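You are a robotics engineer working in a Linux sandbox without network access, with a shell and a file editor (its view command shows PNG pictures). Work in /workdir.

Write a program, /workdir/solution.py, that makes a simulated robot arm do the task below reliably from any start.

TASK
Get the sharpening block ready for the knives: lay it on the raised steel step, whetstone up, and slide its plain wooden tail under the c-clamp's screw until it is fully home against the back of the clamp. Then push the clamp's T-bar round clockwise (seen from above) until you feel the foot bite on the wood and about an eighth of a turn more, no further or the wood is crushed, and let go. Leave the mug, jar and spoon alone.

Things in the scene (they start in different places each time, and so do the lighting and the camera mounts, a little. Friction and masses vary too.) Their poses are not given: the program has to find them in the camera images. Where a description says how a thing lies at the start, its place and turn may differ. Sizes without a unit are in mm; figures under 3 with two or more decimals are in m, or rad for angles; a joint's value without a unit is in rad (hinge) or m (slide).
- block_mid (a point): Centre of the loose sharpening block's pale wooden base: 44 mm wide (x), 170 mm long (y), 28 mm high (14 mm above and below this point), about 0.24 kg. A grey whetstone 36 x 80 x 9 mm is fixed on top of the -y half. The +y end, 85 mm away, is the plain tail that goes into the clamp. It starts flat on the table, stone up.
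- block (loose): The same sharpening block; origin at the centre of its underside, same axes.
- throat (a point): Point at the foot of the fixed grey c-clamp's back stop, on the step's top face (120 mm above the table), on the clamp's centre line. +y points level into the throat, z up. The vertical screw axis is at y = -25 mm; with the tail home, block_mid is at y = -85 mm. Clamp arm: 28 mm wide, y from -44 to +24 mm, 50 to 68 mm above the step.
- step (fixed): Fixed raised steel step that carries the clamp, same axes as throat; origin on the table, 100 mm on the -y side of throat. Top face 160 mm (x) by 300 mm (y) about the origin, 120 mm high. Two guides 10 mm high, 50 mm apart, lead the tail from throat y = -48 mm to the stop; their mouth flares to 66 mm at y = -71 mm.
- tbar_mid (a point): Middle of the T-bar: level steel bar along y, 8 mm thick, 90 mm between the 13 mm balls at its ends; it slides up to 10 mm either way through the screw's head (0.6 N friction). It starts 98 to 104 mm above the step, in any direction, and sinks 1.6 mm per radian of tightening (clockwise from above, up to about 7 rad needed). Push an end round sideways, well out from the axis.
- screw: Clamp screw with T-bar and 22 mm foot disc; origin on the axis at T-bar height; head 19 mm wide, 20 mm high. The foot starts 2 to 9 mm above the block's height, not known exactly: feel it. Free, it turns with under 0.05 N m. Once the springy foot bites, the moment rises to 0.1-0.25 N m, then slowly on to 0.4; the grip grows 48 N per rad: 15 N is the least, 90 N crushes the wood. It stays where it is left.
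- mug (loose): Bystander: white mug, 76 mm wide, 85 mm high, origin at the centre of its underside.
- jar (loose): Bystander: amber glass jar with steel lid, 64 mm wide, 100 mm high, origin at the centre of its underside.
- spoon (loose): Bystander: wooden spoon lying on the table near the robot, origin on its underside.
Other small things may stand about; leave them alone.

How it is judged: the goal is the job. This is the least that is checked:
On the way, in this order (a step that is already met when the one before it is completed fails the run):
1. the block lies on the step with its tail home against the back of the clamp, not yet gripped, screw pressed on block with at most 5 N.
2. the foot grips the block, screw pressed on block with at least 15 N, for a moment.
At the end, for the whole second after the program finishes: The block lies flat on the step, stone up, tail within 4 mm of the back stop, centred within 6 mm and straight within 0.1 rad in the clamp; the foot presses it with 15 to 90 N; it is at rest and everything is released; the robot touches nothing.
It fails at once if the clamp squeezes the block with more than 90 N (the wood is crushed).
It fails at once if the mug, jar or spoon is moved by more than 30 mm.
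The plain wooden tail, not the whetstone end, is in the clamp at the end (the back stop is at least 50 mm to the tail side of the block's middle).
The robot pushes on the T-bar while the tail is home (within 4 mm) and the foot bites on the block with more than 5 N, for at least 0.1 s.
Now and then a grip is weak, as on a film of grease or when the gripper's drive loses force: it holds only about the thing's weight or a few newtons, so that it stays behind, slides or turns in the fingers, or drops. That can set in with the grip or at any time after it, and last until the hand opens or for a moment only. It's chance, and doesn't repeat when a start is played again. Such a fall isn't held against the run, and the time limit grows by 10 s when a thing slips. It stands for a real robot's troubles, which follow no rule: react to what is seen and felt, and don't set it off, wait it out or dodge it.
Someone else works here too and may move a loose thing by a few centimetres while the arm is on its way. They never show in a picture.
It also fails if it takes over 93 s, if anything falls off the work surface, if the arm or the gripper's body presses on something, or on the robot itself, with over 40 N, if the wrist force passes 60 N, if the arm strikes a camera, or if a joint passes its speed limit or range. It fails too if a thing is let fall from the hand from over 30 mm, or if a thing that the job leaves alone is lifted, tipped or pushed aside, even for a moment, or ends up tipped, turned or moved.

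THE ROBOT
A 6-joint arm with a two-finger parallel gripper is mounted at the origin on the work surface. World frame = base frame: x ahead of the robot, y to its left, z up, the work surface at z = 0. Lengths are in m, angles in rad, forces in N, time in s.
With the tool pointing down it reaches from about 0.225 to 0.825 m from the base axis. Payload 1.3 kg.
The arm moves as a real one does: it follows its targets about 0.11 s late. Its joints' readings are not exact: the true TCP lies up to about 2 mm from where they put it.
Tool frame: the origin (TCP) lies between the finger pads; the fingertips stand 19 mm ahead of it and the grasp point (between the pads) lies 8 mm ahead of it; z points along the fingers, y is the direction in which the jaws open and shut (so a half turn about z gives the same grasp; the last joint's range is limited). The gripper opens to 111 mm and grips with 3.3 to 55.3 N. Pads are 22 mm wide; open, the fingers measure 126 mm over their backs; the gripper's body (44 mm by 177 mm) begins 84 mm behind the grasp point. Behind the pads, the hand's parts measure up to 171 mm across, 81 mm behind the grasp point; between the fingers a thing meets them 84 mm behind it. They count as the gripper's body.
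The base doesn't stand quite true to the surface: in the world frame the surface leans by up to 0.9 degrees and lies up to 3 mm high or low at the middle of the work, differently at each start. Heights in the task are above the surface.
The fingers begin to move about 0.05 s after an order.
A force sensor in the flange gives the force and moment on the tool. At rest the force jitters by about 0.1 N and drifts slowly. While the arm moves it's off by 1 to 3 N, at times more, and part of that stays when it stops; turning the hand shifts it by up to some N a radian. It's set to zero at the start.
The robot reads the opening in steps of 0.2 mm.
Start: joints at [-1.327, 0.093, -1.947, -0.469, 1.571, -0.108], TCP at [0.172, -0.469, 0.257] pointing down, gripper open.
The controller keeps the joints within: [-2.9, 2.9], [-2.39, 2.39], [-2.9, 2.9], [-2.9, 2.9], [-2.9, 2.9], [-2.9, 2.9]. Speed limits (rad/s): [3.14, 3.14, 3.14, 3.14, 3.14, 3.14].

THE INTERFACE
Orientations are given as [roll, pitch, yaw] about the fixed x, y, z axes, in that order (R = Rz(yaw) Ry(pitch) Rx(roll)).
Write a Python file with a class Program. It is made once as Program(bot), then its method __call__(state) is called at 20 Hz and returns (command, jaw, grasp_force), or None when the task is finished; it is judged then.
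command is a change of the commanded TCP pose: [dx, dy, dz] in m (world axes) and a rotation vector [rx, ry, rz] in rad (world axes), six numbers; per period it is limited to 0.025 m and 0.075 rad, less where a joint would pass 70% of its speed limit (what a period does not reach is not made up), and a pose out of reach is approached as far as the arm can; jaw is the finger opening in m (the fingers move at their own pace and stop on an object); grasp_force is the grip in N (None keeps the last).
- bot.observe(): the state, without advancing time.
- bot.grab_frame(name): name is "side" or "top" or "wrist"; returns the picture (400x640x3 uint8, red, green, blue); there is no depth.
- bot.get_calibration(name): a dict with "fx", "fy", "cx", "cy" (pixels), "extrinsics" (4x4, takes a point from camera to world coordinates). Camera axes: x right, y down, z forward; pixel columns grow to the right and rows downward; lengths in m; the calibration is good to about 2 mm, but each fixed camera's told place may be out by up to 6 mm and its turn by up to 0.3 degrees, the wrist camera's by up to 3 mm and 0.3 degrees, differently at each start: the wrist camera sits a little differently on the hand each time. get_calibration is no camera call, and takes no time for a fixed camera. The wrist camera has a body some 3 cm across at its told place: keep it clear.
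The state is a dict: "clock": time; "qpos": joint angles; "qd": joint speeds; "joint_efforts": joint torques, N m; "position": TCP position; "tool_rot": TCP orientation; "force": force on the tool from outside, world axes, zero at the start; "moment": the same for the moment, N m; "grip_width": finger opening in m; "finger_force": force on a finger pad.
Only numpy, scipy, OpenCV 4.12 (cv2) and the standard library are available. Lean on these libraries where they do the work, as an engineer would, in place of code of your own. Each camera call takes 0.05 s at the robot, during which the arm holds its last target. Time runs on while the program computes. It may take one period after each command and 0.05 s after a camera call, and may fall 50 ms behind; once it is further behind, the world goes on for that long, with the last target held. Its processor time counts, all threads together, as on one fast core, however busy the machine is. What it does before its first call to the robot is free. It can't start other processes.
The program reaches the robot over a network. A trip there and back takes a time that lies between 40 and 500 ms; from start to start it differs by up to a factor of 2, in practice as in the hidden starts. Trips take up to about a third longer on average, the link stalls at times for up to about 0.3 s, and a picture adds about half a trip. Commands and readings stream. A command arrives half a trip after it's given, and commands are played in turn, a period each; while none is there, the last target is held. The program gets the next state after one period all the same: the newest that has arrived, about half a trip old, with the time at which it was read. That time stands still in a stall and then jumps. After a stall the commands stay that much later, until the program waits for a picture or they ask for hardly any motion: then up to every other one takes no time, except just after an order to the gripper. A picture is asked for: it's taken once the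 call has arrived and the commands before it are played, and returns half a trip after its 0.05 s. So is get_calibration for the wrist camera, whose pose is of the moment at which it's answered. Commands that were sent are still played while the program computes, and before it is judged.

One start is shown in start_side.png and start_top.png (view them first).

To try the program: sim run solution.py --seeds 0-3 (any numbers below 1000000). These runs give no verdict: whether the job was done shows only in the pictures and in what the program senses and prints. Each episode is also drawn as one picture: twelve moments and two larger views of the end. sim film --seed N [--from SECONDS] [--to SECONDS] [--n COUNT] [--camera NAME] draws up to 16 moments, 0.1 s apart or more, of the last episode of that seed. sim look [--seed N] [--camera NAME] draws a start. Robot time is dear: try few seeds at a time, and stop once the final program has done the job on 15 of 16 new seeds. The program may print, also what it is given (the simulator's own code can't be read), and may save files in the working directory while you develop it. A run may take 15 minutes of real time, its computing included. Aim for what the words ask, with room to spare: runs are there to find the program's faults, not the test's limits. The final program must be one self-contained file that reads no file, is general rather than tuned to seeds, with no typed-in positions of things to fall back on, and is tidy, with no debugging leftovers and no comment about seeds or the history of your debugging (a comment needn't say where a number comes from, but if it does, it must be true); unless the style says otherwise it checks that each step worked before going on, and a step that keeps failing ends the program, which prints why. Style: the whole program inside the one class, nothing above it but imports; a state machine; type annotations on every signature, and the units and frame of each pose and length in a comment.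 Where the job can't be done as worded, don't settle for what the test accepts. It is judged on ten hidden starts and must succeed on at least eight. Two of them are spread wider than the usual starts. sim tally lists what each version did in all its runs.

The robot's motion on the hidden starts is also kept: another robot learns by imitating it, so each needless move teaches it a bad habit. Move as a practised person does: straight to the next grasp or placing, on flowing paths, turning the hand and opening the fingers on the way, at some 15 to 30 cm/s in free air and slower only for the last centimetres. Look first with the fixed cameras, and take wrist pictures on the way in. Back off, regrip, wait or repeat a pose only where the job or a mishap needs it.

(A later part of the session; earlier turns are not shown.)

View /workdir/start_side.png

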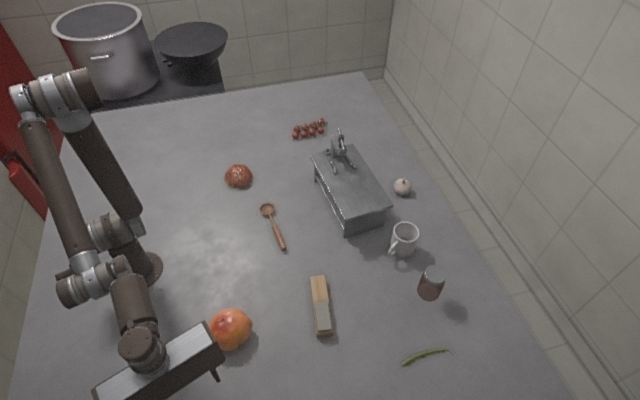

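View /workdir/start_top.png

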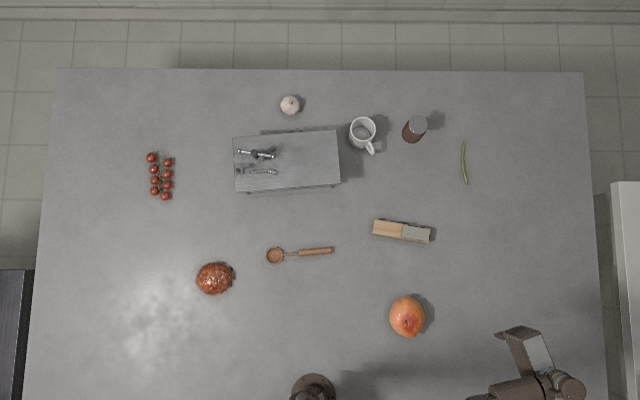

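```bash
cd /workdir; python3 - <<'E'
s=open('solution.py').read()
a=s.index("    def _survey(self)"); b=s.index("    # ------------------------------------------------------------------ motion")
s=s[:a]+'''    def _survey(self) -> State:
        """Finds the step and the block with the fixed cameras."""
        views = [self._look("top"), self._look("side")]
        self.wrist_lens = self.bot.get_calibration("wrist")
        self.state = self.bot.observe()
        self.mount = np.linalg.inv(self._tool()) @ self.wrist_lens["extrinsics"]
        throat = self._find_step(views)
        block = self._find_block(views, np.r_[self.REACH_MID, 0.0], 1.1)
        if throat is None or block is None:
            yield self.target
            return self._mishap(f"the {'step' if throat is None else 'block'} is not to be seen", "survey")
        self.throat, self.block = throat, block
        return "approach"

    def _approach(self) -> State:
        """Moves over the block and measures it with the wrist camera."""
        self.jaw = self.OPEN
        hover = self._target_of(self.block @ self._shift(0, -0.01, self.HOVER) @ self._grasp_pose())
        rise = hover[2] - self.target[2]
        via = self._raised(self.target, rise) if rise > 0 else self._raised(hover, -rise)
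        via[3:] = 0.25 * self.target[3:] + 0.75 * hover[3:]
        yield from self._move([via, hover])
        view = yield from self._wrist_look()
        if not self.mount_checked:
            self._check_mount(view)
        if not self._measure_block(view, self.block[:3, 3], 0.33):
            return self._mishap("the block is not lying stone up where it was", "search")
        return "grasp"

    def _grasp(self) -> State:
        """Goes down over the block and closes the fingers on its sides."""
        grasp = self._target_of(self.block @ self._grasp_pose())
        drop = max(self.target[2] - grasp[2], 0.0)
        force = self.state["force"]
        if not (yield from self._move([self._raised(grasp, 0.85 * drop), self._raised(grasp, 0.4 * drop), grasp],
                                      brake=0.3, stop=lambda: self.state["force"][2] - force[2] > 8)):
            yield from self._move([self._raised(grasp, self.HOVER)])
            return self._mishap("the fingers landed on something", "search")
        self.jaw = 0.0
        yield from self._wait(lambda: self.state["finger_force"] > 2 and self.state["grip_width"] < 0.046, 1.0)
        if not self._holding():
            return self._mishap("the fingers missed the block", "search")
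        self.held = np.linalg.inv(self._grasp_pose())
        return "slide" if self._in_lane(self.block) else "carry"

    def _carry(self) -> State:
        """Lifts the block above its neighbours and brings it in front of the clamp."""
        entry = self._placing(self.ENTRY_Y, self.CARRY)
        rise = entry[2] - self.target[2]
        top = self._raised(self.target, rise)
        bend = top + (entry - top) * min(0.5, 0.12 / np.linalg.norm(entry[:3] - top[:3]))
        yield from self._move([self._raised(top, -0.7 * rise), top, bend, entry], stop=lambda: not self._holding())
        return "align" if self._holding() else self._mishap("the block slipped out", "search")

    def _align(self) -> State:
        """Measures the step and the block in the hand from one wrist picture."""
        view = yield from self._wrist_look()
        if not self._holding():
            return self._mishap("the block slipped out", "search")
        throat, support = self._fit_step(view, self.throat, (0.014, 0.014, 0.009, 0.012, 0.008, 0.025))
        if support < 0.5:
            return self._mishap("the step's edges are not to be seen", "align")
        middle = throat @ self._shift(0, self.ENTRY_Y, 0)
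        self.throat = self._level(middle) @ self._shift(0, -self.ENTRY_Y, 0)
        tool = self._tool()
        block, support = self._fit_block(view, tool @ self.held, (0.001, 0.006, 0.006, 0.03, 0.004, 0.006))
        if support < 0.7:
            block, support = max((self._fit_block(view, tool @ self.held @ self._shift(0, 0, -0.005, (pitch, 0, 0)),
                                                  (0.001, 0.03, 0.015, 0.2, 0.004, 0.006))
                                  for pitch in (0.0, -0.3, 0.3, -0.6, 0.6)), key=lambda fit: fit[1])
        grasp = np.linalg.inv(block) @ tool
        slip = grasp @ self.held
        self.slipped = (support < 0.5 or abs(slip[2, 1]) > 0.07 or np.linalg.norm(grasp[:3, 3] - self.GRASP) > 0.006)
        if support >= 0.5:
            # A small turn is taken for noise, a large one is undone by the step as the block is laid.
            if not 0.025 < abs(slip[2, 1]) <= 0.07:
                grasp[:3, :3] = self._hand(self.LEAN)[:3, :3]
            self.held = np.linalg.inv(grasp)
        return "lay"

    def _lay(self) -> State:
        """Lowers the block until the step is felt to carry it."""
        rest = self._placing(self.ENTRY_Y, 0.0)
        force = self.state["force"]

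        def touching() -> bool:
            return self.state["force"][2] - force[2] > (12 if self.slipped else 3)

        yield from self._move([self._raised(rest, 0.6 * (self.target[2] - rest[2])), rest],
                              speed=0.03 if self.slipped else 0.12, brake=0.15, stop=touching)
        if self.slipped:
            return self._mishap("the block has shifted in the fingers", "regrip")
        if not (yield from self._creep(np.array([0, 0, -0.007]), 0.008, touching)):
            return self._mishap("the step is not felt under the block", "regrip")
        return "slide"

    def _slide(self) -> State:
        """Slides the tail along the step until the back stop is felt."""
        ahead = self.throat[:3, 1]
        home = self._placing(self.HOME_Y, 0.0)
        home[2] = self.state["position"][2] - 0.0012
        lined_up = home - np.r_[0.85 * ((home - self.target)[:3] @ ahead) * ahead, 0, 0, 0]
        force = self.state["force"]

        def push() -> float:
            return float((force - self.state["force"]) @ ahead)

        yield from self._move([lined_up, (lined_up + home) / 2, home], speed=0.09, brake=0.12, stop=lambda: push() > 12)
        if not (yield from self._creep(0.014 * ahead, 0.014, lambda: push() > 7)):
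            return self._mishap("the back stop is not felt", "regrip")
        if (home[:3] - self.state["position"]) @ ahead > 0.008:
            yield from self._move([np.r_[self.state["position"] - 0.008 * ahead, home[3:]]])
            return self._mishap("the tail stuck on its way in", "regrip")
        self.throat[2, 3] = (self._tool() @ self.held)[2, 3]
        return "inspect"

    def _inspect(self) -> State:
        """Lets go, rises over the clamp, checks the block and finds the T-bar."""
        yield from self._release()
        over = self._target_of(self.throat @ self._shift(0, -0.05, 0.148) @ self._hand(0.0))
        top = self._raised(self.target, over[2] - self.target[2])
        yield from self._move([(self.target + top) / 2, top, over])
        view = yield from self._wrist_look()
        throat, support = self._fit_step(view, self.throat, (0.005, 0.006, 0.003, 0.005, 0, 0.012))
        if support > 0.5:
            throat[2, 3] = self.throat[2, 3]
            self.throat = self._level(throat)
        block, support = self._fit_block(view, self.throat @ self._shift(0, self.HOME_Y, 0), (0.004, 0.02, 0.001, 0, 0, 0.04))
        if support < 0.4:
            return self._mishap("the block is not in the clamp", "search")
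        if not self._is_home(block):
            self.block = block
            return self._mishap("the tail is not home", "approach")
        self.bar_angle, lead = self._find_bar(view)
        if lead < 0.05:
            return self._mishap("the T-bar is not to be made out", "inspect")
        return "engage"

    def _engage(self) -> State:
        """Lowers the closed fingers behind the nearer end of the T-bar."""
        self.jaw = 0.0
        spots = [self._on_circle(self.bar_angle + 1.05 + half) for half in (0, np.pi)]
        spot = min(spots, key=lambda target: np.linalg.norm(target[:2] - self.target[:2]))
        above = self._raised(spot, self.target[2] - spot[2])
        force = self.state["force"]
        if not (yield from self._move([above, self._raised(above, -0.02), spot], speed=0.15, brake=0.2,
                                      stop=lambda: self.state["force"][2] - force[2] > 6)):
            yield from self._move([above])
            return self._mishap("the fingers landed on the clamp", "inspect")
        return "tighten"

    def _tighten(self) -> State:
        """Pushes the T-bar round until the foot bites, and an eighth of a turn more."""
        axis = self._axis()
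        angle = bar = first = self._bearing(self.target[:3] - axis)
        moments: list[np.ndarray] = []
        torques: list[float] = []
        bite, rate = None, 0.0
        while first - angle < 9.5:
            moments.append(self.state["moment"])
            bar += self._wrap(self._pushed_to(axis) - bar)
            torques.append(self._screw_torque(axis, np.median(moments[:8], axis=0)))
            if np.median(torques[-3:]) < self.BITE:
                bite = None
            elif bite is None:
                bite = bar
            if bite is not None and bite - bar > self.EXTRA_TURN - 0.3 * rate:
                yield from self._wait(lambda: False, 0.5)
                return "leave"
            rate += np.clip((1.5 if bite is None else 0.6) - rate, -0.3, 0.3)
            angle -= rate * self.PERIOD
            yield self._on_circle(angle)
        return self._mishap("the foot never bit", "leave")

    def _leave(self) -> State:
        """Eases off the T-bar and lifts the hand clear."""
        back = self._on_circle(self._bearing(self.state["position"] - self._axis()) + 0.2)
        yield from self._move([back, self._raised(back, 0.02), self._raised(back, 0.07)], speed=0.2)
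        return None

    def _regrip(self) -> State:
        """Lets the block settle on the step and measures it for a fresh grasp."""
        block = self._level(self._tool() @ self.held)
        yield from self._release()
        view = yield from self._wrist_look()
        block, support = self._fit_block(view, block, (0.005, 0.03, 0.008, 0.03, 0.01, 0.05))
        if support < 0.6:
            return self._mishap("the block is not lying between the fingers", "search")
        self.block = self._level(block)
        return "inspect" if self._is_home(block) else "grasp"

    def _search(self) -> State:
        """Opens the hand and looks for the lost block, on the table and on the step."""
        self.jaw = self.OPEN
        yield from self._wait(lambda: self.state["grip_width"] > 0.08, 1.0)
        return None

'''+s[b:]
a=s.index("    def _find_block(self"); b=s.index("    def _find_bar(")
s=s[:a]+'''    def _find_block(self, views: Sequence[SimpleNamespace], around: np.ndarray, span: float) -> Optional[np.ndarray]:
        """Rough pose of a level block in a square of span m about, and at the height of, around (m, world)."""
        cell = 0.003  # m
        size, half = round(span / cell), 14  # cells; half is from the block's middle to its tail's
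        woods = [view.wood * view.free for view in views]
        best, block = 0.0, np.eye(4)
        for yaw in np.radians(np.arange(0, 180, 4)):
            plane = self._shift(*around, (0, 0, yaw))
            plan = sum(self._plan(view, wood, plane @ self._shift(0, 0, 0.03), size, cell)
                       for view, wood in zip(views, woods)) / len(views)
            face, wide, rimmed, stone = (cv2.boxFilter(plan, -1, box, normalize=False)
                                         for box in ((15, 27), (25, 27), (19, 31), (9, 23)))
            tail = face / 405 - (wide - face) / 270  # wood inside, none beside
            head = np.minimum((rimmed - stone) / 382, 0.35) - stone / 207  # a rim of wood round the stone
            for turn, scores in ((0, tail[2 * half:] + head[:-2 * half]), (np.pi, tail[:-2 * half] + head[2 * half:])):
                _, score, _, at = cv2.minMaxLoc(scores)
                if score > best:
                    best, block = score, plane @ self._shift(*(np.add(at, (0, half)) - size // 2) * cell, 0, (0, 0, turn))
        if best < 0.45:
            return None
        # The stone is as grey as the table, so the outline decides on which side of the tail it lies.
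        return max((block, block @ self._shift(0, 0.085, 0, (0, 0, np.pi))),
                   key=lambda pose: sum(self._fit_block(view, pose, (0.008, 0.008, 0, 0, 0, 0.08))[1] for view in views))

    def _measure_block(self, view: SimpleNamespace, around: np.ndarray, span: float) -> bool:
        """Sets the block's pose from a wrist picture; around and span as for _find_block."""
        block = self._find_block([view], around, span)
        if block is None:
            return False
        block, support = self._fit_block(view, block, (0.005, 0.006, 0.008, 0.015, 0.01, 0.04))
        if support < 0.6:
            return False
        self.block = self._level(block)
        return True

'''+s[b:]
s=s.replace('''    def _on_circle(''','''    def _is_home(self, block: np.ndarray) -> bool:
        """Whether a block at this pose has its tail against the back stop."""
        return self._in_lane(block) and (np.linalg.inv(self.throat) @ block)[1, 3] > self.HOME_Y - 0.003

    def _on_circle(''')
s=s.replace("abs(local[0, 3]) < 0.012 and abs(local[2, 3]) < 0.015 and local[1, 1] > np.cos(0.15)","abs(local[0, 3]) < 0.008 and abs(local[2, 3]) < 0.008 and local[1, 1] > np.cos(0.1)")
s=s.replace("        self.mount = np.eye(4)  #","        self.wrist_lens: dict = {}\n        self.mount = np.eye(4)  #")
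s=s.replace("(hue - 0.3) / 0.12","(hue - 0.32) / 0.11")
open('solution.py','w').write(s)
E
cat > dev/mk.py <<'E'
# builds dev/run.py: solution.py plus a logging subclass
import sys
src=open('/workdir/solution.py').read().replace('class Program:','class Base:')
src+='''

import pickle, time
def fmt(T): return str(np.round(np.r_[T[:3,3]*1000,Rotation.from_matrix(T[:3,:3]).as_euler('xyz',degrees=True)],1).tolist())
class Program(Base):
    def __init__(s,bot):
        super().__init__(bot); s.log=[]; s.pics=[]; s.name='survey'; s.fits=[]; s.seq=[]; s.raw=None; s.done=False
    def _enter(s,name):
        s.name=name; s.seq.append('%s@%.1f'%(name,s.state['clock'])); return super()._enter(name)
    def _prepare(s,image,lens,pose):
        v=Base._prepare(image,lens,pose); s.pics.append(dict(name=s.name,image=image,lens=lens,pose=pose,state=s.state,throat=s.throat.copy(),block=s.block.copy(),held=s.held.copy(),fits=[])); return v
    def _fit(s,view,model,start,spread,coloured):
        p,su=super()._fit(view,model,start,spread,coloured)
        if s.name!='survey':
            s.pics[-1]['fits'].append((p,su,coloured,model(p),view.pose.copy()))
            if coloured and s.name in('inspect','final','regrip'): print('  ',s.name,'block in throat',fmt(np.linalg.inv(s.throat)@p),'%.2f'%su)
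            elif coloured and s.name=='align': print('   align grasp',fmt(np.linalg.inv(p)@s._tool()),'%.2f'%su)
            elif spread[3]>0 or s.name=='final': print('  ',s.name,'block' if coloured else 'step',fmt(p),'d',fmt(np.linalg.inv(start)@p),'%.2f'%su)
            elif not coloured and spread[5]==0: print('   mount',fmt(np.linalg.inv(start)@p),'%.2f'%su)
        return p,su
    def _find_bar(s,v):
        r=super()._find_bar(v); print('   bar %.2f lead %.2f'%r); s.pics[-1]['bar']=(r[0],s._axis()); return r
    def __call__(s,st):
        r=super().__call__(st)
        s.log.append((s.name,st,s.target.copy(),s.jaw))
        if r is None:
            if s.visits.get('leave'):
                s.name='final'; time.sleep(0); s._look('top'); v=s._look('wrist')
                s._fit_block(v,s.throat@s._shift(0,s.HOME_Y,0),(0.004,0.01,0.001,0,0,0.06)); s._find_bar(v)
            print(' '.join(s.seq))
            pickle.dump(dict(log=s.log,pics=s.pics,throat=s.throat),open('/workdir/dev/data/run_%d.pkl'%time.time_ns(),'wb'))
        return r
'''
if len(sys.argv)>1: src+=open(sys.argv[1]).read()
open('/workdir/dev/run.py','w').write(src)
E
cat > dev/go.sh <<'E'
cd /workdir; python3 dev/mk.py $EXTRA
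for s in "$@"; do sim run dev/run.py --seeds $s | grep -v "^1 run"; mv dev/data/run_1*.pkl dev/data/r$s.pkl; done
E
cat > dev/pl.py <<'E'
from vis import *
d=pickle.load(open(f'/workdir/dev/data/r{sys.argv[1]}.pkl','rb')); P=Program(None); P.throat=d['throat']; R=P.throat[:3,:3]; Ti=np.linalg.inv(P.throat)
ms=[];bar=None
for n,st,t,j in d['log']:
    if n in sys.argv[2:]:
        P.state=st; x=''
        if n in('tighten','leave'):
            ms.append(st['moment']); b=P._pushed_to(P._axis()); bar=b if bar is None else bar+P._wrap(b-bar)
            x='tau %.3f bar %.2f r %.1f'%(P._screw_torque(P._axis(),np.median(ms[:8],0)),bar,1000*np.linalg.norm((st['position']-P._axis())[:2]))
        print(n,'%.2f'%st['clock'],P._apply(Ti,t[:3])*1000,P._apply(Ti,st['position'])*1000,'F',st['force']@R,'M',(st['moment']@R*100),'w%.1f %.0f'%(st['grip_width']*1000,st['finger_force']),x)
E
bash dev/go.sh 0; python3 dev/pl.py 0 lay slide tighten leave
```

```text
seed 0: ran (22.22 s, 0.59 s of it while the program computed)
  peaks (forces smoothed over 0.04 s; joint_speed as a share of its limit): {'wrist_N': 23.89, 'joint_speed': 0.34}
  printed:
       mount [-1.7, 1.8, 0.3, -0.0, 0.0, 0.0] 1.00
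       approach block [583.7, -189.2, 1.2, 0.9, -0.1, 18.9] d [-0.5, -2.9, 1.2, 0.9, -0.1, -1.1] 0.95
       align step [513.1, 111.9, 123.0, 0.9, 1.5, -13.9] d [0.6, 2.9, 3.0, 0.9, 1.5, 0.1] 1.00
       align grasp [-0.0, -15.5, 29.5, 179.9, 12.3, -90.0] 0.97
       inspect step [512.1, 108.8, 119.8, 0.9, -0.0, -13.9] d [-0.2, -3.2, -3.8, 0.9, -0.0, 0.0] 0.98
       inspect block in throat [1.9, -86.4, 1.2, 0.0, 0.0, 0.3] 0.89
       bar 1.26 lead 0.26
       final block in throat [1.6, -83.9, 0.9, 0.0, 0.0, 0.5] 0.87
       bar 1.15 lead 0.25
    approach@0.5 grasp@3.7 carry@5.3 align@7.2 lay@7.5 slide@8.8 inspect@10.8 engage@12.4 tighten@13.6 leave@19.6 None@20.4
seed 0 drawn, picture: /workdir/pics/film_24_0.png
lay 7.28 [  -0.5 -183.4   61. ] [  -0.3 -186.1   58.2] F [ 3.9 -0.5 -1.9] M [-22.6 -11.9  -1.6] w43.8 40 
lay 7.57 [  -0.5 -183.1   59.7] [  -0.4 -184.3   60.9] F [ 4.3 -0.9 -1.7] M [-26.3 -15.3  -2.8] w43.8 40 
lay 7.62 [  -0.4 -182.5   57.1] [  -0.3 -184.3   61.1] F [ 4.2 -0.8 -1.6] M [-26.2 -15.3  -3.8] w43.8 40 
lay 7.67 [  -0.2 -181.8   53.4] [  -0.3 -184.3   61.3] F [ 4.1 -0.8 -1.7] M [-26.  -13.9  -2.5] w43.8 40 
lay 7.72 [  -0.1 -181.2   49.4] [  -0.1 -184.2   61.4] F [ 4.  -0.7 -1.9] M [-26.3 -13.6  -2.4] w43.8 40 
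lay 7.78 [  -0.1 -180.8   45.7] [   0.  -184.1   61.5] F [ 4.2 -0.8 -1.7] M [-27.  -13.9  -2.8] w43.8 40 
lay 7.83 [  -0.  -180.5   42.4] [   0.1 -183.7   61.6] F [ 4.2 -0.8 -1.8] M [-26.9 -12.7  -4. ] w43.8 40 
lay 7.88 [   0.  -180.3   39.4] [   0.7 -182.8   61.1] F [ 3.9 -0.5 -0.2] M [-25.8 -11.2  -0.7] w43.8 40 
lay 7.92 [   0.1 -180.1   36.8] [   1.1 -182.    58.4] F [ 4.  -0.1  0.1] M [-22.1 -18.2  -3.7] w43.8 40 
lay 7.97 [   0.1 -180.1   34.5] [   0.7 -181.7   54.6] F [ 3.8 -1.  -0.9] M [-27.4 -13.6  -4.4] w43.8 40 
lay 8.02 [   0.1 -180.    32.7] [   0.1 -181.3   49.8] F [ 3.8 -1.3 -1.7] M [-28.3 -13.6  -1.8] w43.8 40 
lay 8.07 [   0.1 -180.    31.2] [  -0.1 -180.9   45.9] F [ 3.4 -0.4 -1.6] M [-27.2 -10.6  -1.5] w43.8 40 
lay 8.12 [   0.1 -180.    30. ] [   0.3 -180.6   42.3] F [ 3.7 -0.8 -1. ] M [-25.5 -16.5  -3.3] w43.8 40 
lay 8.18 [   0.1 -180.    29.3] [   0.4 -180.4   39.3] F [ 3.6 -0.6 -1.2] M [-24.6 -12.6  -4.5] w43.8 40 
lay 8.22 [   0.1 -180.    28.9] [   0.4 -180.4   36.5] F [ 3.6 -0.8 -1. ] M [-28.  -13.9  -1.8] w43.8 40 
lay 8.27 [   0.1 -180.    28.8] [   0.3 -180.3   34.6] F [ 3.9 -0.8 -1.5] M [-28.3 -13.7  -2.7] w43.8 40 
lay 8.32 [   0.1 -180.    28.7] [   0.4 -180.3   32.8] F [ 3.8 -0.9 -1.2] M [-26.2 -13.6  -0.1] w43.8 40 
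lay 8.37 [   0.1 -180.    28.4] [   0.4 -180.3   31.4] F [ 3.9 -1.4 -1.5] M [-27.1 -14.5  -2.7] w43.8 40 
lay 8.42 [   0.1 -180.    28. ] [   0.4 -180.3   30.4] F [ 3.7 -0.9 -1.2] M [-27.8 -13.3  -3.1] w43.8 40 
lay 8.47 [   0.1 -180.    27.6] [   0.4 -180.3   29.8] F [ 3.7 -1.  -1.3] M [-27.9 -12.8  -2.5] w43.8 40 
lay 8.53 [   0.1 -180.    27.2] [   0.5 -180.2   29.6] F [ 3.7 -0.8 -1. ] M [-22.8 -12.9  -2. ] w43.8 40 
lay 8.57 [   0.1 -180.    26.8] [   0.7 -180.1   29.6] F [ 3.9 -0.9 -0.9] M [-23.  -12.9  -1.6] w43.8 40 
lay 8.62 [   0.1 -180.    26.4] [   0.8 -180.1   29.4] F [ 3.8 -1.5 -0.5] M [-19.   -9.6  -1.2] w43.8 40 
lay 8.68 [   0.1 -180.    26. ] [   1.  -179.9   29.3] F [ 3.8 -1.3 -0.1] M [-13.1  -9.7   0.6] w43.8 40 
lay 8.72 [   0.1 -180.    25.6] [   1.1 -179.9   29.1] F [ 4.  -1.2  0.8] M [-9.  -7.6 -1.6] w43.8 40 
lay 8.78 [   0.1 -180.    25.2] [   1.3 -179.8   29.1] F [ 4.3 -1.3  1.3] M [-5.3 -4.6  0.8] w43.8 40 
slide 8.82 [   0.1 -179.6   25.3] [   1.5 -179.6   29. ] F [ 3.2 -1.2  2. ] M [-0.5  2.5  1. ] w43.8 40 
slide 8.88 [   0.1 -178.3   25.6] [   1.7 -179.4   29. ] F [ 2.8 -1.7  3.9] M [-2.6 18.6  3.8] w43.8 40 
slide 8.92 [   0.1 -175.6   26. ] [   1.9 -179.3   29. ] F [ 2.4 -1.9  5.5] M [-3.  26.4  7.4] w43.8 40 
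slide 8.97 [   0.1 -171.7   26.6] [   2.2 -179.2   29. ] F [ 2.4 -2.5  7.3] M [-4.  35.8  9.3] w43.8 40 
slide 9.03 [   0.1 -167.3   27. ] [   2.4 -179.1   29. ] F [ 2.  -2.3  8. ] M [-5.2 41.4  9.9] w43.8 40 
slide 9.07 [   0.1 -162.8   27.4] [   2.5 -179.    29. ] F [ 1.9 -2.3  8.1] M [-6.  43.3 11.1] w43.8 40 
slide 9.12 [   0.1 -158.3   27.6] [   2.6 -179.    29. ] F [ 1.8 -2.3  8.8] M [-8.7 45.7 10.4] w43.8 40 
slide 9.17 [   0.1 -153.8   27.8] [   2.8 -178.9   29. ] F [ 2.4 -2.3  8.7] M [-5.5 33.8 11.8] w43.8 40 
slide 9.22 [   0.1 -149.3   27.8] [   3.  -178.4   29. ] F [ 3.6 -6.   8.5] M [-17.7   5.1  -0.2] w43.8 40 
slide 9.28 [   0.1 -144.8   27.8] [   2.5 -173.5   29. ] F [ 4.4 -3.1  8.5] M [ 0.3 -0.4 -1.8] w43.8 40 
slide 9.32 [   0.1 -140.3   27.8] [   2.1 -169.9   29. ] F [ 3.9 -3.2  7.8] M [1.2 7.8 1.4] w43.8 40 
slide 9.38 [   0.1 -135.8   27.8] [   2.  -164.9   29. ] F [ 4.2 -3.4  7.6] M [-4.   0.5 -1.9] w43.8 40 
slide 9.42 [   0.1 -131.4   27.8] [   1.9 -161.1   29.1] F [ 4.1 -3.5  7.7] M [-5.2  0.9 -1.5] w43.8 40 
slide 9.45 [   0.1 -127.    27.8] [   1.9 -158.1   29.1] F [ 4.1 -3.1  7.9] M [-3.4  2.2 -1. ] w43.8 40 
slide 9.53 [   0.1 -122.9   27.8] [   1.9 -151.5   29.2] F [ 3.7 -3.6  7.3] M [-9.   9.4  3.2] w43.8 40 
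slide 9.57 [   0.1 -119.2   27.8] [   1.9 -147.5   29.2] F [ 0.9 -5.7 11.4] M [-32.5  83.5  47.7] w43.8 40 
slide 9.62 [   0.1 -115.7   27.8] [   1.4 -143.4   29.2] F [ 2.4 -3.6 11. ] M [-13.   60.9  32.5] w43.8 40 
slide 9.67 [   0.1 -112.5   27.8] [   1.4 -140.6   29.3] F [ 1.5 -4.7 10.8] M [-15.9  60.6  30.4] w43.8 40 
slide 9.72 [   0.1 -109.6   27.8] [   1.5 -137.7   29.3] F [ 0.1 -5.9 11. ] M [-26.3  83.7  44.8] w43.8 40 
slide 9.78 [   0.1 -107.    27.8] [   1.5 -132.7   29.4] F [ 0.7 -4.7 11. ] M [-19.9  76.9  38.6] w43.8 40 
slide 9.82 [   0.1 -104.7   27.8] [   1.4 -128.5   29.4] F [ 1.2 -4.3 11.1] M [-19.   76.4  38.3] w43.8 40 
slide 9.87 [   0.1 -102.7   27.8] [   1.4 -125.5   29.4] F [ 0.2 -5.  11.3] M [-24.1  84.3  41.1] w43.8 40 
slide 9.92 [   0.1 -101.    27.8] [   1.4 -121.8   29.4] F [ 0.2 -4.6 11.5] M [-24.7  86.   42.1] w43.8 40 
slide 9.97 [  0.1 -99.6  27.8] [   1.4 -118.    29.5] F [-0.6 -5.  11.7] M [-24.6  89.9  41.1] w43.8 40 
slide 10.03 [  0.1 -98.5  27.8] [   1.4 -115.    29.5] F [-0.4 -4.4 11. ] M [-26.7  95.3  42.3] w43.8 40 
slide 10.07 [  0.1 -97.8  27.8] [   1.4 -112.4   29.5] F [-0.2 -4.5 12. ] M [-26.3  95.   42. ] w43.8 40 
slide 10.12 [  0.1 -97.3  27.8] [   1.4 -110.    29.5] F [ 0.  -4.4 11.8] M [-26.6  97.7  40.8] w43.8 40 
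slide 10.17 [  0.1 -97.   27.8] [   1.4 -108.3   29.5] F [-0.5 -4.6 12.1] M [-29.1  97.2  41.2] w43.8 40 
slide 10.22 [  0.1 -97.   27.8] [   1.3 -106.5   29.5] F [-0.7 -5.3 12.2] M [-31.3 102.4  41.5] w43.8 40 
slide 10.27 [  0.1 -96.3  27.8] [   1.3 -105.    29.5] F [-0.5 -5.4 12. ] M [-31.7 101.2  41. ] w43.8 40 
slide 10.32 [  0.1 -95.6  27.8] [   1.3 -103.8   29.6] F [-0.3 -5.6 12.4] M [-30.6 102.4  40.2] w43.8 40 
slide 10.38 [  0.1 -94.9  27.8] [   1.3 -102.8   29.6] F [-0.3 -5.3 12.5] M [-32.2 102.5  41.6] w43.8 40 
slide 10.43 [  0.1 -94.2  27.8] [   1.3 -102.3   29.6] F [-0.3 -5.3 12.7] M [-32.2 106.7  40.9] w43.8 40 
slide 10.47 [  0.1 -93.5  27.8] [   1.3 -101.8   29.6] F [-0.6 -5.5 12.9] M [-35.2 110.3  43. ] w43.8 40 
slide 10.53 [  0.1 -92.8  27.8] [   1.3 -101.2   29.6] F [-0.8 -5.5 12.8] M [-33.8 110.   41.9] w43.8 40 
slide 10.57 [  0.1 -92.1  27.8] [   1.3 -100.6   29.6] F [-0.8 -5.7 12.8] M [-34.9 110.4  43.3] w43.8 40 
slide 10.62 [  0.1 -91.4  27.8] [  1.3 -99.9  29.6] F [-0.7 -5.6 13. ] M [-34.3 111.5  41.8] w43.8 40 
slide 10.67 [  0.1 -90.7  27.8] [  1.3 -99.2  29.6] F [-0.4 -5.6 13.3] M [-36.4 112.3  43.4] w43.8 40 
slide 10.72 [  0.1 -90.   27.8] [  1.3 -98.9  29.6] F [-2.2 -6.9 15.2] M [-46.8 148.5  52. ] w43.8 40 
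tighten 13.56 [ 25.4 -42.7 100. ] [ 26.4 -42.3 103.4] F [ 3.8 -0.9 -0.1] M [ -1.2 -13.2  -0.9] w0.4 0 tau 0.000 bar -1.36 r 31.5
tighten 13.60 [ 24.9 -43.5 100. ] [ 26.3 -42.4 102.3] F [ 4.  -1.  -0.2] M [ -2.6 -14.3   2.5] w0.4 0 tau 0.017 bar -1.36 r 31.6
tighten 13.66 [ 24.  -44.6 100. ] [ 26.3 -42.5 101.4] F [ 4.2 -1.3 -0.1] M [ -2.2 -15.2   0.5] w0.4 0 tau 0.001 bar -1.36 r 31.6
tighten 13.71 [ 22.8 -46.  100. ] [ 26.3 -42.5 101. ] F [ 4.1 -1.2  0. ] M [ -2.2 -14.5   0.3] w0.4 0 tau -0.001 bar -1.36 r 31.5
tighten 13.76 [ 21.2 -47.6 100. ] [ 26.2 -42.6 100.9] F [ 4.1 -1.   0. ] M [ -0.6 -15.3   0.2] w0.4 0 tau 0.001 bar -1.36 r 31.5
tighten 13.81 [ 19.4 -49.1 100. ] [ 26.  -42.7 100.6] F [ 3.9 -1.1  0.4] M [ -2.4 -16.   -1.2] w0.4 0 tau -0.013 bar -1.37 r 31.4
tighten 13.86 [ 17.6 -50.5 100. ] [ 25.3 -43.   99.6] F [ 3.5 -0.6  0.4] M [  2.  -12.5  -0.3] w0.4 0 tau -0.001 bar -1.39 r 31.0
tighten 13.90 [ 15.6 -51.8 100. ] [ 24.6 -43.9  98.2] F [ 3.5 -0.9  0.5] M [  0.6 -13.2   0.2] w0.4 0 tau 0.002 bar -1.42 r 31.0
tighten 13.96 [ 13.6 -52.9 100. ] [ 23.2 -45.8  96.1] F [ 3.2 -1.   0.4] M [  0.6 -14.7   0.8] w0.4 0 tau 0.009 bar -1.48 r 31.1
tighten 14.01 [ 11.4 -53.8 100. ] [ 21.5 -47.5  95.5] F [ 3.9 -0.8 -0.2] M [ -1.4 -12.1   2.7] w0.4 0 tau 0.023 bar -1.54 r 31.2
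tighten 14.05 [  9.2 -54.6 100. ] [ 20.3 -48.7  96.1] F [ 3.8 -0.4 -0.3] M [  0.8 -14.   -0.5] w0.4 0 tau -0.005 bar -1.58 r 31.2
tighten 14.10 [  7.  -55.2 100. ] [ 18.8 -50.1  97.1] F [ 3.8 -0.6  0.7] M [ -1.3 -15.2  -1.1] w0.4 0 tau -0.011 bar -1.63 r 31.3
tighten 14.15 [  4.7 -55.6 100. ] [ 16.9 -51.4  98. ] F [ 3.8 -0.2 -0.1] M [ -0.5 -14.5  -0. ] w0.4 0 tau -0.001 bar -1.68 r 31.3
tighten 14.20 [  2.4 -55.9 100. ] [ 14.9 -52.6  98.6] F [ 4.1 -0.7 -0.1] M [ -2.2 -12.5  -0. ] w0.4 0 tau -0.005 bar -1.74 r 31.3
tighten 14.26 [  0.1 -56.  100. ] [ 12.4 -53.8  99.2] F [ 4.1 -1.  -0.5] M [ -0.6 -13.4   0.1] w0.4 0 tau -0.002 bar -1.80 r 31.4
tighten 14.31 [ -2.2 -55.9 100. ] [ 10.3 -54.7  99.6] F [ 3.9 -0.6  0.1] M [ -1.  -13.7   0.9] w0.4 0 tau 0.006 bar -1.91 r 31.4
tighten 14.36 [ -4.5 -55.7 100. ] [  8.6 -55.7 100. ] F [ 5.9 -0.1 -1.4] M [ 10.8 -45.7   0.6] w0.4 1 tau 0.058 bar -1.99 r 31.9
tighten 14.41 [ -6.8 -55.2 100. ] [  7.3 -58.4 100.1] F [ 6.5 -0.2 -1.2] M [ 10.5 -46.7  -1.7] w0.4 1 tau 0.040 bar -2.02 r 34.2
tighten 14.45 [ -9.1 -54.6 100. ] [  6.2 -60.  100.3] F [ 6.4  0.1 -1.9] M [  6.4 -60.2  -4.8] w0.4 1 tau 0.033 bar -2.05 r 35.5
tighten 14.50 [-11.3 -53.9 100. ] [  4.6 -62.  100.2] F [ 5.9  0.1 -1.1] M [  5.  -49.3   0.8] w0.4 1 tau 0.072 bar -2.09 r 37.2
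tighten 14.56 [-13.4 -53.  100. ] [  3.3 -64.4 100.2] F [ 6.1 -1.5 -1. ] M [ -5.  -45.8  -3.7] w0.4 1 tau 0.023 bar -2.11 r 39.6
tighten 14.60 [-15.5 -51.9 100. ] [  1.7 -64.  100.9] F [ 7.3 -1.4 -1.1] M [-17.  -70.   -1.6] w0.4 1 tau 0.089 bar -2.17 r 39.1
tighten 14.65 [-17.  -50.9 100. ] [ -1.5 -62.9 100.7] F [ 6.1 -2.8 -1.2] M [-27.5 -52.3   1.4] w0.4 1 tau 0.086 bar -2.29 r 37.9
tighten 14.71 [-18.2 -50.1 100. ] [ -5.  -61.3 100.2] F [ 5.9 -3.  -1. ] M [-35.4 -47.2  -0.7] w0.4 1 tau 0.060 bar -2.43 r 36.7
tighten 14.75 [-19.7 -49.  100. ] [ -7.2 -59.7 100.5] F [ 5.9 -3.3 -0.7] M [-38.2 -43.8  -0.7] w0.4 1 tau 0.056 bar -2.52 r 35.4
tighten 14.80 [-21.4 -47.4 100. ] [-10.  -58.  100.5] F [ 5.8 -3.3 -0.7] M [-40.8 -45.8  -0.9] w0.4 1 tau 0.061 bar -2.64 r 34.4
tighten 14.86 [-23.  -45.8 100. ] [-13.2 -55.5 100.2] F [ 5.2 -3.3 -1.5] M [-37.2 -39.7  -1.5] w0.4 1 tau 0.046 bar -2.78 r 33.2
tighten 14.91 [-24.5 -44.  100. ] [-15.4 -53.4 100.2] F [ 5.2 -3.1 -1.8] M [-33.4 -41.3  -0.2] w0.4 1 tau 0.059 bar -2.88 r 32.3
tighten 14.95 [-25.9 -42.1 100. ] [-16.9 -52.  100.2] F [ 5.4 -2.5 -1.6] M [-26.7 -42.5  -1.7] w0.4 1 tau 0.040 bar -2.95 r 31.9
tighten 15.01 [-27.1 -40.1 100. ] [-18.7 -50.1 100.6] F [ 5.3 -2.9 -1. ] M [-33.  -41.7   1.4] w0.4 1 tau 0.075 bar -3.03 r 31.3
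tighten 15.06 [-28.1 -38.  100. ] [-20.5 -48.5 100.4] F [ 5.1 -2.7 -0.8] M [-34.7 -37.9   0.5] w0.4 1 tau 0.064 bar -3.10 r 31.2
tighten 15.11 [-29.  -35.9 100. ] [-22.4 -46.6 100.2] F [ 4.9 -2.5 -0.7] M [-34.5 -33.8   0.1] w0.4 1 tau 0.057 bar -3.17 r 31.1
tighten 15.16 [-29.8 -33.7 100. ] [-24.1 -44.6 100.3] F [ 4.5 -2.7 -1.3] M [-35.4 -30.8   0.2] w0.4 1 tau 0.057 bar -3.24 r 31.0
tighten 15.20 [-30.3 -31.4 100. ] [-25.3 -42.9 100.4] F [ 4.4 -2.8 -1. ] M [-30.8 -18.3   0.1] w0.4 1 tau 0.039 bar -3.30 r 31.0
tighten 15.25 [-30.7 -29.1 100. ] [-26.6 -40.9 100.4] F [ 5.5 -3.4 -0.7] M [-38.2 -36.8   0.7] w0.4 0 tau 0.072 bar -3.36 r 31.0
tighten 15.31 [-30.9 -26.8 100. ] [-27.9 -38.8 100.4] F [ 5.3 -3.4 -0.7] M [-46.1 -42.6  -1.2] w0.4 1 tau 0.068 bar -3.44 r 31.1
tighten 15.35 [-31.  -24.5 100. ] [-28.3 -38.  100.5] F [ 6.5 -4.  -1.4] M [-51.  -54.1  -7.8] w0.4 1 tau 0.016 bar -3.48 r 31.1
tighten 15.40 [-30.9 -22.2 100. ] [-29.2 -36.7 100.6] F [ 6.5 -4.5 -0.6] M [-61.5 -57.6  -6. ] w0.4 1 tau 0.051 bar -3.54 r 31.4
tighten 15.46 [-30.6 -19.9 100. ] [-31.  -33.7 100.7] F [ 6.8 -4.4  0.5] M [-51.9 -47.2  -5.2] w0.4 0 tau 0.038 bar -3.66 r 32.2
tighten 15.50 [-30.1 -17.6 100. ] [-32.4 -31.4 100.8] F [ 4.4 -2.2 -0.4] M [-38.8 -29.6   1.3] w0.4 1 tau 0.076 bar -3.73 r 33.1
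tighten 15.56 [-29.5 -15.4 100. ] [-32.5 -29.2 101.3] F [ 5.3 -4.5 -1.1] M [-58.6 -35.9  -3.8] w0.4 1 tau 0.057 bar -3.81 r 32.7
tighten 15.61 [-28.7 -13.2 100. ] [-32.2 -26.7 101.4] F [ 5.4 -3.9 -1. ] M [-57.3 -30.6  -3.7] w0.4 1 tau 0.052 bar -3.90 r 32.2
tighten 15.65 [-27.7 -11.1 100. ] [-31.9 -24.6 101.5] F [ 5.5 -4.4 -1.2] M [-60.1 -28.3  -4.4] w0.4 1 tau 0.047 bar -3.98 r 31.9
tighten 15.70 [-26.6  -9.  100. ] [-31.9 -22.  101.2] F [ 3.1 -4.3  0.4] M [-58.4  -1.3  -1.9] w0.4 1 tau 0.072 bar -4.06 r 32.1
tighten 15.76 [-25.3  -7.1 100. ] [-31.1 -18.2 101.5] F [ 3.5 -3.2 -0.2] M [-50.4   8.2   1.9] w0.4 1 tau 0.101 bar -4.18 r 31.9
tighten 15.81 [-23.9  -5.2 100. ] [-30.2 -15.8 101.4] F [ 3.4 -3.1  0.2] M [-47.7  -6.7  -2.4] w0.4 1 tau 0.048 bar -4.26 r 31.6
tighten 15.86 [-22.3  -3.5 100. ] [-29.3 -13.6 101.2] F [ 3.2 -3.1 -0.1] M [-45.7  -0.5  -1.9] w0.4 1 tau 0.051 bar -4.32 r 31.4
tighten 15.91 [-20.7  -1.9 100. ] [-28.3 -11.2 101. ] F [ 3.1 -2.4 -0.3] M [-40.9  -0.6  -1.1] w0.4 1 tau 0.053 bar -4.39 r 31.5
tighten 15.95 [-18.9  -0.4 100. ] [-27.6  -9.1 100.9] F [ 3.  -2.6 -0. ] M [-33.7   5.5  -0.8] w0.4 1 tau 0.050 bar -4.44 r 31.8
tighten 16.00 [-17.    0.9 100. ] [-26.5  -7.  100.7] F [ 2.7 -2.6  0.5] M [-35.3   5.3  -0.8] w0.4 1 tau 0.052 bar -4.50 r 32.0
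tighten 16.06 [-15.    2.1 100. ] [-24.8  -4.8 100.6] F [ 3.2 -2.7  0. ] M [-32.5   5.4  -0.5] w0.4 1 tau 0.051 bar -4.57 r 32.0
tighten 16.10 [-12.9   3.2 100. ] [-23.5  -3.5 100.4] F [ 3.2 -2.8  0. ] M [-36.5   6.9   0.8] w0.4 1 tau 0.069 bar -4.62 r 31.9
tighten 16.15 [-10.8   4.1 100. ] [-21.8  -1.9 100.4] F [ 3.1 -3.  -0.5] M [-37.6   6.3  -0.3] w0.4 1 tau 0.058 bar -4.68 r 31.8
tighten 16.21 [ -8.5   4.8 100. ] [-19.7  -0.1 100.3] F [ 2.9 -3.2 -0.4] M [-33.8   6.9   0.1] w0.4 1 tau 0.057 bar -4.74 r 31.7
tighten 16.25 [ -6.3   5.4 100. ] [-18.1   0.9 100.3] F [ 2.9 -3.3  0.1] M [-37.1   9.9  -0.2] w0.4 1 tau 0.060 bar -4.79 r 31.6
tighten 16.31 [ -4.    5.7 100. ] [-15.9   2.6 100.3] F [ 2.9 -3.2 -0.1] M [-30.    5.    0.8] w0.4 1 tau 0.055 bar -4.85 r 31.9
tighten 16.36 [ -1.7   6.  100. ] [-14.    3.7 100.2] F [ 3.1 -3.2 -0.4] M [-30.6   5.1   0.1] w0.4 0 tau 0.047 bar -4.90 r 31.9
tighten 16.40 [  0.6   6.  100. ] [-12.4   5.6 100.5] F [ 1.9 -2.1  0.2] M [-23.5  19.   -0.7] w0.4 1 tau 0.055 bar -4.94 r 33.0
tighten 16.40 [  3.    5.9 100. ] [-12.4   5.6 100.5] F [ 1.9 -2.1  0.2] M [-23.5  19.   -0.7] w0.4 1 tau 0.055 bar -4.94 r 33.0
tighten 16.50 [  5.3   5.6 100. ] [-9.4  7.  99.6] F [ 2.1 -3.4 -0.7] M [-28.3  25.6  -2.2] w0.4 1 tau 0.052 bar -5.08 r 33.3
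tighten 16.56 [  7.5   5.1 100. ] [ -8.    9.8 100.1] F [ 1.9 -2.1 -0.2] M [-23.4  24.5  -2.6] w0.4 1 tau 0.049 bar -5.12 r 35.7
tighten 16.60 [  9.8   4.4 100. ] [ -7.4   9.9 100.1] F [ 1.1 -2.8 -0.1] M [-30.2  35.9  -3.3] w0.4 1 tau 0.062 bar -5.15 r 35.6
tighten 16.66 [ 11.9   3.6 100. ] [-5.9  9.9 99.8] F [ 0.6 -2.7 -0.1] M [-33.   42.2  -3.9] w0.4 1 tau 0.066 bar -5.21 r 35.3
tighten 16.70 [ 14.1   2.6 100. ] [-4.6 10.5 99.8] F [ 0.9 -1.9 -0.8] M [-22.4  25.4  -2.3] w0.4 1 tau 0.050 bar -5.26 r 35.8
tighten 16.76 [ 16.1   1.5 100. ] [ -2.2  12.8 100.9] F [ 1.9 -1.7  0. ] M [-3.3 35.7 -0.9] w0.4 2 tau 0.084 bar -5.31 r 37.9
tighten 16.81 [ 18.    0.2 100. ] [  0.1  12.4 100.9] F [ 1.1  1.  -0.3] M [17.7 31.6 -2.5] w0.4 1 tau 0.058 bar -5.40 r 37.4
tighten 16.86 [ 19.5  -0.9 100. ] [  2.9  11.1 100.6] F [ 1.9  0.5 -0.3] M [25.5 29.5 -0.2] w0.4 1 tau 0.079 bar -5.51 r 36.2
tighten 16.90 [ 21.3  -2.4 100. ] [  5.5   9.8 100.8] F [ 2.5  0.9 -0.4] M [24.9 26.9 -0.3] w0.4 1 tau 0.073 bar -5.62 r 35.3
tighten 16.96 [ 22.9  -4.1 100. ] [  8.7   7.7 100.6] F [ 1.5  0.1 -1. ] M [24.8 28.9 -2.2] w0.4 1 tau 0.058 bar -5.76 r 33.9
tighten 17.01 [ 24.4  -5.9 100. ] [ 11.3   5.7 100.3] F [ 1.9 -0.2 -0.5] M [19.1 30.8 -1.6] w0.4 1 tau 0.063 bar -5.87 r 32.8
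tighten 17.06 [ 25.8  -7.7 100. ] [ 13.8   3.7 100.1] F [ 1.4 -0.3 -0.2] M [13.1 41.7 -2.2] w0.4 1 tau 0.067 bar -5.99 r 31.8
tighten 17.10 [ 27.   -9.7 100. ] [ 16.    2.3 100.2] F [ 2.   0.6 -0.4] M [16.8 33.5 -2.5] w0.4 1 tau 0.053 bar -6.07 r 31.6
tighten 17.15 [ 28.  -11.8 100. ] [ 18.1   0.5 100.4] F [ 1.1  0.3 -0.3] M [17.  29.6 -1.8] w0.4 1 tau 0.052 bar -6.15 r 31.3
tighten 17.20 [ 29.  -13.9 100. ] [ 20.1  -1.1 100.6] F [ 2.   0.1 -0.8] M [20.5 26.6 -1.6] w0.4 1 tau 0.053 bar -6.22 r 31.3
tighten 17.26 [ 29.7 -16.1 100. ] [ 22.4  -3.1 100.7] F [ 1.9  0.3 -0.5] M [21.5 23.3 -1. ] w0.4 1 tau 0.055 bar -6.30 r 31.3
tighten 17.31 [ 30.3 -18.4 100. ] [ 24.1  -5.  100.9] F [ 1.9  0.8 -1.2] M [29.4  6.6 -0. ] w0.4 1 tau 0.056 bar -6.37 r 31.4
tighten 17.35 [ 30.7 -20.7 100. ] [ 25.6  -6.6 101.1] F [ 2.7  0.4 -0.5] M [23.7 11.1  0.5] w0.4 1 tau 0.059 bar -6.42 r 31.5
tighten 17.40 [ 30.9 -23.  100. ] [ 26.8  -8.5 101.1] F [ 1.8  0.9 -0.4] M [27.8 18.  -0.8] w0.4 1 tau 0.057 bar -6.48 r 31.5
tighten 17.46 [ 31.  -25.3 100. ] [ 28.  -10.4 101.1] F [ 1.5  1.7 -0.9] M [36.7 23.3 -4.5] w0.4 1 tau 0.034 bar -6.54 r 31.6
tighten 17.51 [ 30.9 -27.6 100. ] [ 29.  -11.8 101. ] F [ 2.3  1.2 -0.6] M [44.2 20.6 -5. ] w0.4 1 tau 0.037 bar -6.61 r 31.9
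tighten 17.55 [ 30.6 -29.9 100. ] [ 29.9 -13.2 101.1] F [ 1.5  2.2 -1.3] M [47.6 27.2 -3.8] w0.4 1 tau 0.058 bar -6.67 r 32.1
tighten 17.61 [ 30.1 -32.2 100. ] [ 31.4 -15.6 101.1] F [ 1.9  2.5 -0.8] M [47.5 18.7 -1. ] w0.4 1 tau 0.081 bar -6.76 r 32.8
tighten 17.65 [ 29.5 -34.5 100. ] [ 32.7 -17.6 101.2] F [ 2.6  1.9 -0.8] M [42.7 10.  -3.1] w0.4 1 tau 0.049 bar -6.83 r 33.6
tighten 17.70 [ 28.7 -36.6 100. ] [ 33.7 -19.9 100.9] F [2.3 1.8 1. ] M [46.8  7.  -2.3] w0.4 1 tau 0.062 bar -6.90 r 34.0
tighten 17.76 [ 27.8 -38.8 100. ] [ 33.9 -23.9  99.6] F [3.4 0.8 0.3] M [ 36.8 -10.7  -2.2] w0.4 1 tau 0.041 bar -7.03 r 34.0
tighten 17.81 [ 26.7 -40.8 100. ] [ 33.6 -26.1  99.3] F [3.2 2.4 0.9] M [49.1 -0.1 -3.2] w0.4 1 tau 0.050 bar -7.11 r 33.6
tighten 17.86 [ 25.4 -42.8 100. ] [ 32.9 -28.4  99.4] F [3.3 2.9 0.1] M [49.9  1.8 -0.1] w0.4 1 tau 0.079 bar -7.19 r 33.0
tighten 17.91 [ 24.  -44.6 100. ] [ 32.1 -31.   99.3] F [ 3.6  2.5 -0.1] M [49.9 -6.1 -2. ] w0.4 1 tau 0.058 bar -7.27 r 32.6
tighten 17.95 [ 22.5 -46.4 100. ] [ 31.4 -33.   99.4] F [3.5 2.7 0.5] M [ 46.5 -11.2  -0.9] w0.4 1 tau 0.063 bar -7.34 r 32.4
tighten 18.01 [ 20.8 -48.  100. ] [ 30.8 -36.1  99.6] F [ 4.5  1.7 -0.6] M [ 39.3 -20.7  -1.2] w0.4 1 tau 0.053 bar -7.42 r 32.7
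tighten 18.06 [ 19.  -49.5 100. ] [ 29.5 -38.1  99.7] F [ 4.5  2.4 -0.6] M [ 58.1 -22.7  -0.7] w0.4 1 tau 0.085 bar -7.49 r 32.3
tighten 18.11 [ 17.1 -50.8 100. ] [ 28.1 -40.1  99.8] F [ 3.5  3.1 -0.3] M [ 39.4 -12.2   0.3] w0.4 0 tau 0.057 bar -7.56 r 31.9
tighten 18.16 [ 15.6 -51.8 100. ] [ 27.4 -42.9 100.2] F [ 4.9  1.3 -0.8] M [ 46.9 -32.6  -0.6] w0.4 1 tau 0.075 bar -7.62 r 32.7
tighten 18.21 [ 14.3 -52.5 100. ] [ 26.2 -44.3 100.8] F [ 4.8  1.4 -0.8] M [ 51.2 -35.4   0.5] w0.4 1 tau 0.092 bar -7.67 r 32.5
tighten 18.25 [ 13.5 -52.9 100. ] [ 24.6 -45.4 100.9] F [ 4.8  1.7 -0.7] M [ 55.4 -38.6  -0.1] w0.4 1 tau 0.092 bar -7.72 r 31.9
tighten 18.30 [ 12.7 -53.3 100. ] [ 23.  -47.1 100.8] F [ 6.4  2.1 -0.4] M [ 56.8 -44.1   0. ] w0.4 1 tau 0.099 bar -7.78 r 31.9
tighten 18.36 [ 11.8 -53.7 100. ] [ 20.8 -48.7 100.9] F [ 5.9  2.3 -0. ] M [ 59.8 -46.1  -0.5] w0.4 1 tau 0.094 bar -7.85 r 31.5
tighten 18.41 [ 10.9 -54.  100. ] [ 19.1 -49.9 101. ] F [ 9.4  5.7 -5.5] M [ 111.7 -165.9    1.3] w0.4 6 tau 0.308 bar -7.90 r 31.4
tighten 18.46 [ 10.1 -54.3 100. ] [ 17.8 -52.8 101.2] F [ 4.7 -1.5 -0.8] M [ 21.4 -40.7  -0.4] w0.4 1 tau 0.051 bar -7.95 r 33.0
tighten 18.51 [  9.2 -54.6 100. ] [ 17.  -52.9 101.6] F [7.3 2.6 0.1] M [ 58.1 -75.4   1.3] w0.4 2 tau 0.147 bar -7.97 r 32.7
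tighten 18.56 [  8.3 -54.9 100. ] [ 15.4 -53.3 101.5] F [5.8 1.8 0.3] M [ 46.5 -64.3   5.1] w0.4 2 tau 0.157 bar -8.01 r 32.2
tighten 18.60 [  7.4 -55.1 100. ] [ 15.1 -54.9 101.4] F [ 3.7 -0.1 -0.4] M [ -2.7 -13.7  -0.6] w0.4 0 tau -0.010 bar -8.02 r 33.5
tighten 18.65 [  6.5 -55.3 100. ] [ 14.3 -55.9 101.2] F [6.  0.3 0.2] M [ 15.7 -47.3   2.4] w0.4 1 tau 0.086 bar -8.04 r 34.0
tighten 18.70 [  5.6 -55.5 100. ] [ 13.6 -56.1 101.2] F [ 7.5  1.3 -0.1] M [ 39.5 -74.9   0.9] w0.4 2 tau 0.129 bar -8.06 r 34.0
tighten 18.75 [  4.7 -55.6 100. ] [ 12.7 -56.2 101.1] F [ 7.4  0.9 -0.1] M [ 36.6 -78.8   1. ] w0.4 2 tau 0.133 bar -8.08 r 33.7
tighten 18.80 [  3.7 -55.8 100. ] [ 11.7 -56.4 101.1] F [ 7.5  1.3 -0.1] M [ 34.5 -81.    2. ] w0.4 2 tau 0.144 bar -8.11 r 33.5
tighten 18.86 [  2.8 -55.9 100. ] [ 10.6 -56.5 101.1] F [7.8 1.6 0. ] M [ 37.9 -84.    2. ] w0.4 2 tau 0.149 bar -8.16 r 33.3
tighten 18.90 [  1.9 -55.9 100. ] [ 10.  -57.4 101. ] F [6.1 0.1 0.9] M [ 14.3 -54.8  -6.3] w0.4 1 tau 0.009 bar -8.18 r 33.9
tighten 18.96 [  1. -56. 100.] [  9.5 -57.8 101.1] F [10.1  1.7 -0.9] M [  44.8 -122.    -8.2] w0.4 3 tau 0.115 bar -8.20 r 34.2
tighten 19.01 [  0. -56. 100.] [  9.1 -58.  101.1] F [10.8  2.5 -2. ] M [  72.4 -139.    -9.4] w0.4 3 tau 0.143 bar -8.22 r 34.2
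tighten 19.06 [  0. -56. 100.] [  8.4 -58.1 101. ] F [11.3  3.1 -1.8] M [  79.  -147.7  -10.2] w0.4 3 tau 0.151 bar -8.25 r 34.2
tighten 19.11 [  0. -56. 100.] [  7.4 -58.1 101.1] F [11.5  3.  -1.9] M [  73.  -153.8  -11. ] w0.4 3 tau 0.147 bar -8.29 r 33.9
tighten 19.15 [  0. -56. 100.] [  6.  -58.8 100.7] F [8.1 0.3 0.9] M [ 36.8 -99.3 -13.6] w0.4 2 tau 0.018 bar -8.35 r 34.4
tighten 19.21 [  0. -56. 100.] [  5.6 -59.  101.4] F [ 9.5  2.  -0.6] M [  49.1 -122.1   -6. ] w0.4 3 tau 0.136 bar -8.37 r 34.4
tighten 19.25 [  0. -56. 100.] [  5.3 -59.2 101.5] F [10.7  2.7 -1. ] M [  63.4 -145.    -7.3] w0.4 3 tau 0.166 bar -8.38 r 34.6
tighten 19.31 [  0. -56. 100.] [  4.9 -59.6 101.7] F [11.2  3.2 -1.8] M [  79.2 -151.7  -10.2] w0.4 3 tau 0.154 bar -8.39 r 34.9
tighten 19.35 [  0. -56. 100.] [  4.5 -59.6 101.6] F [11.1  3.1 -2.1] M [  78.6 -150.3   -9.1] w0.4 3 tau 0.161 bar -8.40 r 34.9
tighten 19.41 [  0. -56. 100.] [  4.2 -59.5 101.5] F [11.   3.  -1.7] M [  72.  -149.3   -8.7] w0.4 3 tau 0.160 bar -8.42 r 34.7
tighten 19.45 [  0. -56. 100.] [  4.2 -59.5 101.6] F [11.1  3.  -1.6] M [  71.6 -151.8  -10.6] w0.4 3 tau 0.144 bar -8.42 r 34.7
tighten 19.51 [  0. -56. 100.] [  4.1 -59.5 101.5] F [11.4  2.9 -1.6] M [  72.9 -153.8   -9.3] w0.4 3 tau 0.161 bar -8.42 r 34.7
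leave 19.55 [  0.4 -55.9 100. ] [  4.2 -59.5 101.5] F [11.3  3.  -1.9] M [  74.4 -152.9   -8.9] w0.4 3 tau 0.164 bar -8.42 r 34.7
leave 19.61 [  1.7 -55.7 100.2] [  4.1 -59.5 101.5] F [11.4  3.2 -1.7] M [  72.6 -152.   -10.4] w0.4 3 tau 0.147 bar -8.42 r 34.7
leave 19.66 [  4.2 -55.3 101.1] [  4.2 -59.5 101.6] F [11.2  3.3 -1.5] M [  73.8 -153.5  -10.5] w0.4 3 tau 0.149 bar -8.42 r 34.7
leave 19.71 [  7.1 -54.9 104. ] [  4.1 -59.5 101.5] F [11.3  3.1 -1.4] M [  72.2 -152.8  -10.2] w0.4 3 tau 0.150 bar -8.42 r 34.7
leave 19.76 [  9.  -54.5 109.5] [  4.1 -59.5 101.6] F [11.4  3.2 -1.7] M [  74.7 -150.6  -11.2] w0.4 3 tau 0.137 bar -8.42 r 34.7
leave 19.80 [  9.7 -54.4 117.3] [  4.1 -59.5 101.5] F [11.3  3.4 -1.5] M [  73.5 -153.    -9. ] w0.4 3 tau 0.163 bar -8.42 r 34.7
leave 19.85 [  9.7 -54.4 126.6] [  4.1 -59.5 101.6] F [11.3  3.1 -1.6] M [  72.4 -153.6   -9.4] w0.4 3 tau 0.159 bar -8.42 r 34.7
leave 19.90 [  9.7 -54.4 136.3] [  4.2 -59.4 101.7] F [10.5  2.7 -2.4] M [  70.2 -148.7  -10.2] w0.4 3 tau 0.143 bar -8.42 r 34.7
leave 19.95 [  9.7 -54.4 145.3] [  4.6 -59.7 102.7] F [ 8.9  0.9 -3.1] M [  40.1 -111.7   -6.3] w0.4 2 tau 0.114 bar -8.40 r 35.0
leave 20.01 [  9.7 -54.4 153. ] [  5.8 -61.5 105.2] F [ 4.3 -0.7 -1.5] M [  1.9 -22.    0.9] w0.4 0 tau 0.022 bar -8.33 r 37.0
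leave 20.06 [  9.7 -54.4 159.3] [  6.4 -61.1 108.7] F [ 4.7 -0.8 -2.1] M [  0.7 -15.2  -0.3] w0.4 0 tau -0.003 bar -8.31 r 36.7
leave 20.10 [  9.7 -54.4 164.1] [  6.  -59.9 113.7] F [ 4.6 -2.  -1.7] M [ -3.7 -12.9  -0.1] w0.4 0 tau -0.006 bar -8.34 r 35.4
leave 20.15 [  9.7 -54.4 167.4] [  6.7 -59.6 122.5] F [ 4.6 -1.9 -0.2] M [ -3.4 -14.7   1.4] w0.4 0 tau 0.012 bar -8.32 r 35.2
leave 20.21 [  9.7 -54.4 169.2] [  7.4 -58.9 133.9] F [ 3.5 -1.2  0.4] M [ -1.8 -14.2   0.5] w0.4 0 tau 0.003 bar -8.29 r 34.7
leave 20.26 [  9.7 -54.4 169.9] [  7.6 -58.4 142.6] F [ 4.3 -0.9  0.4] M [ -1.9 -15.7   0.9] w0.4 0 tau 0.009 bar -8.29 r 34.2
leave 20.30 [  9.7 -54.4 170. ] [  7.7 -58.2 148.7] F [ 4.  -0.5  0.5] M [ -2.4 -15.6  -1.1] w0.4 0 tau -0.011 bar -8.29 r 34.0
```

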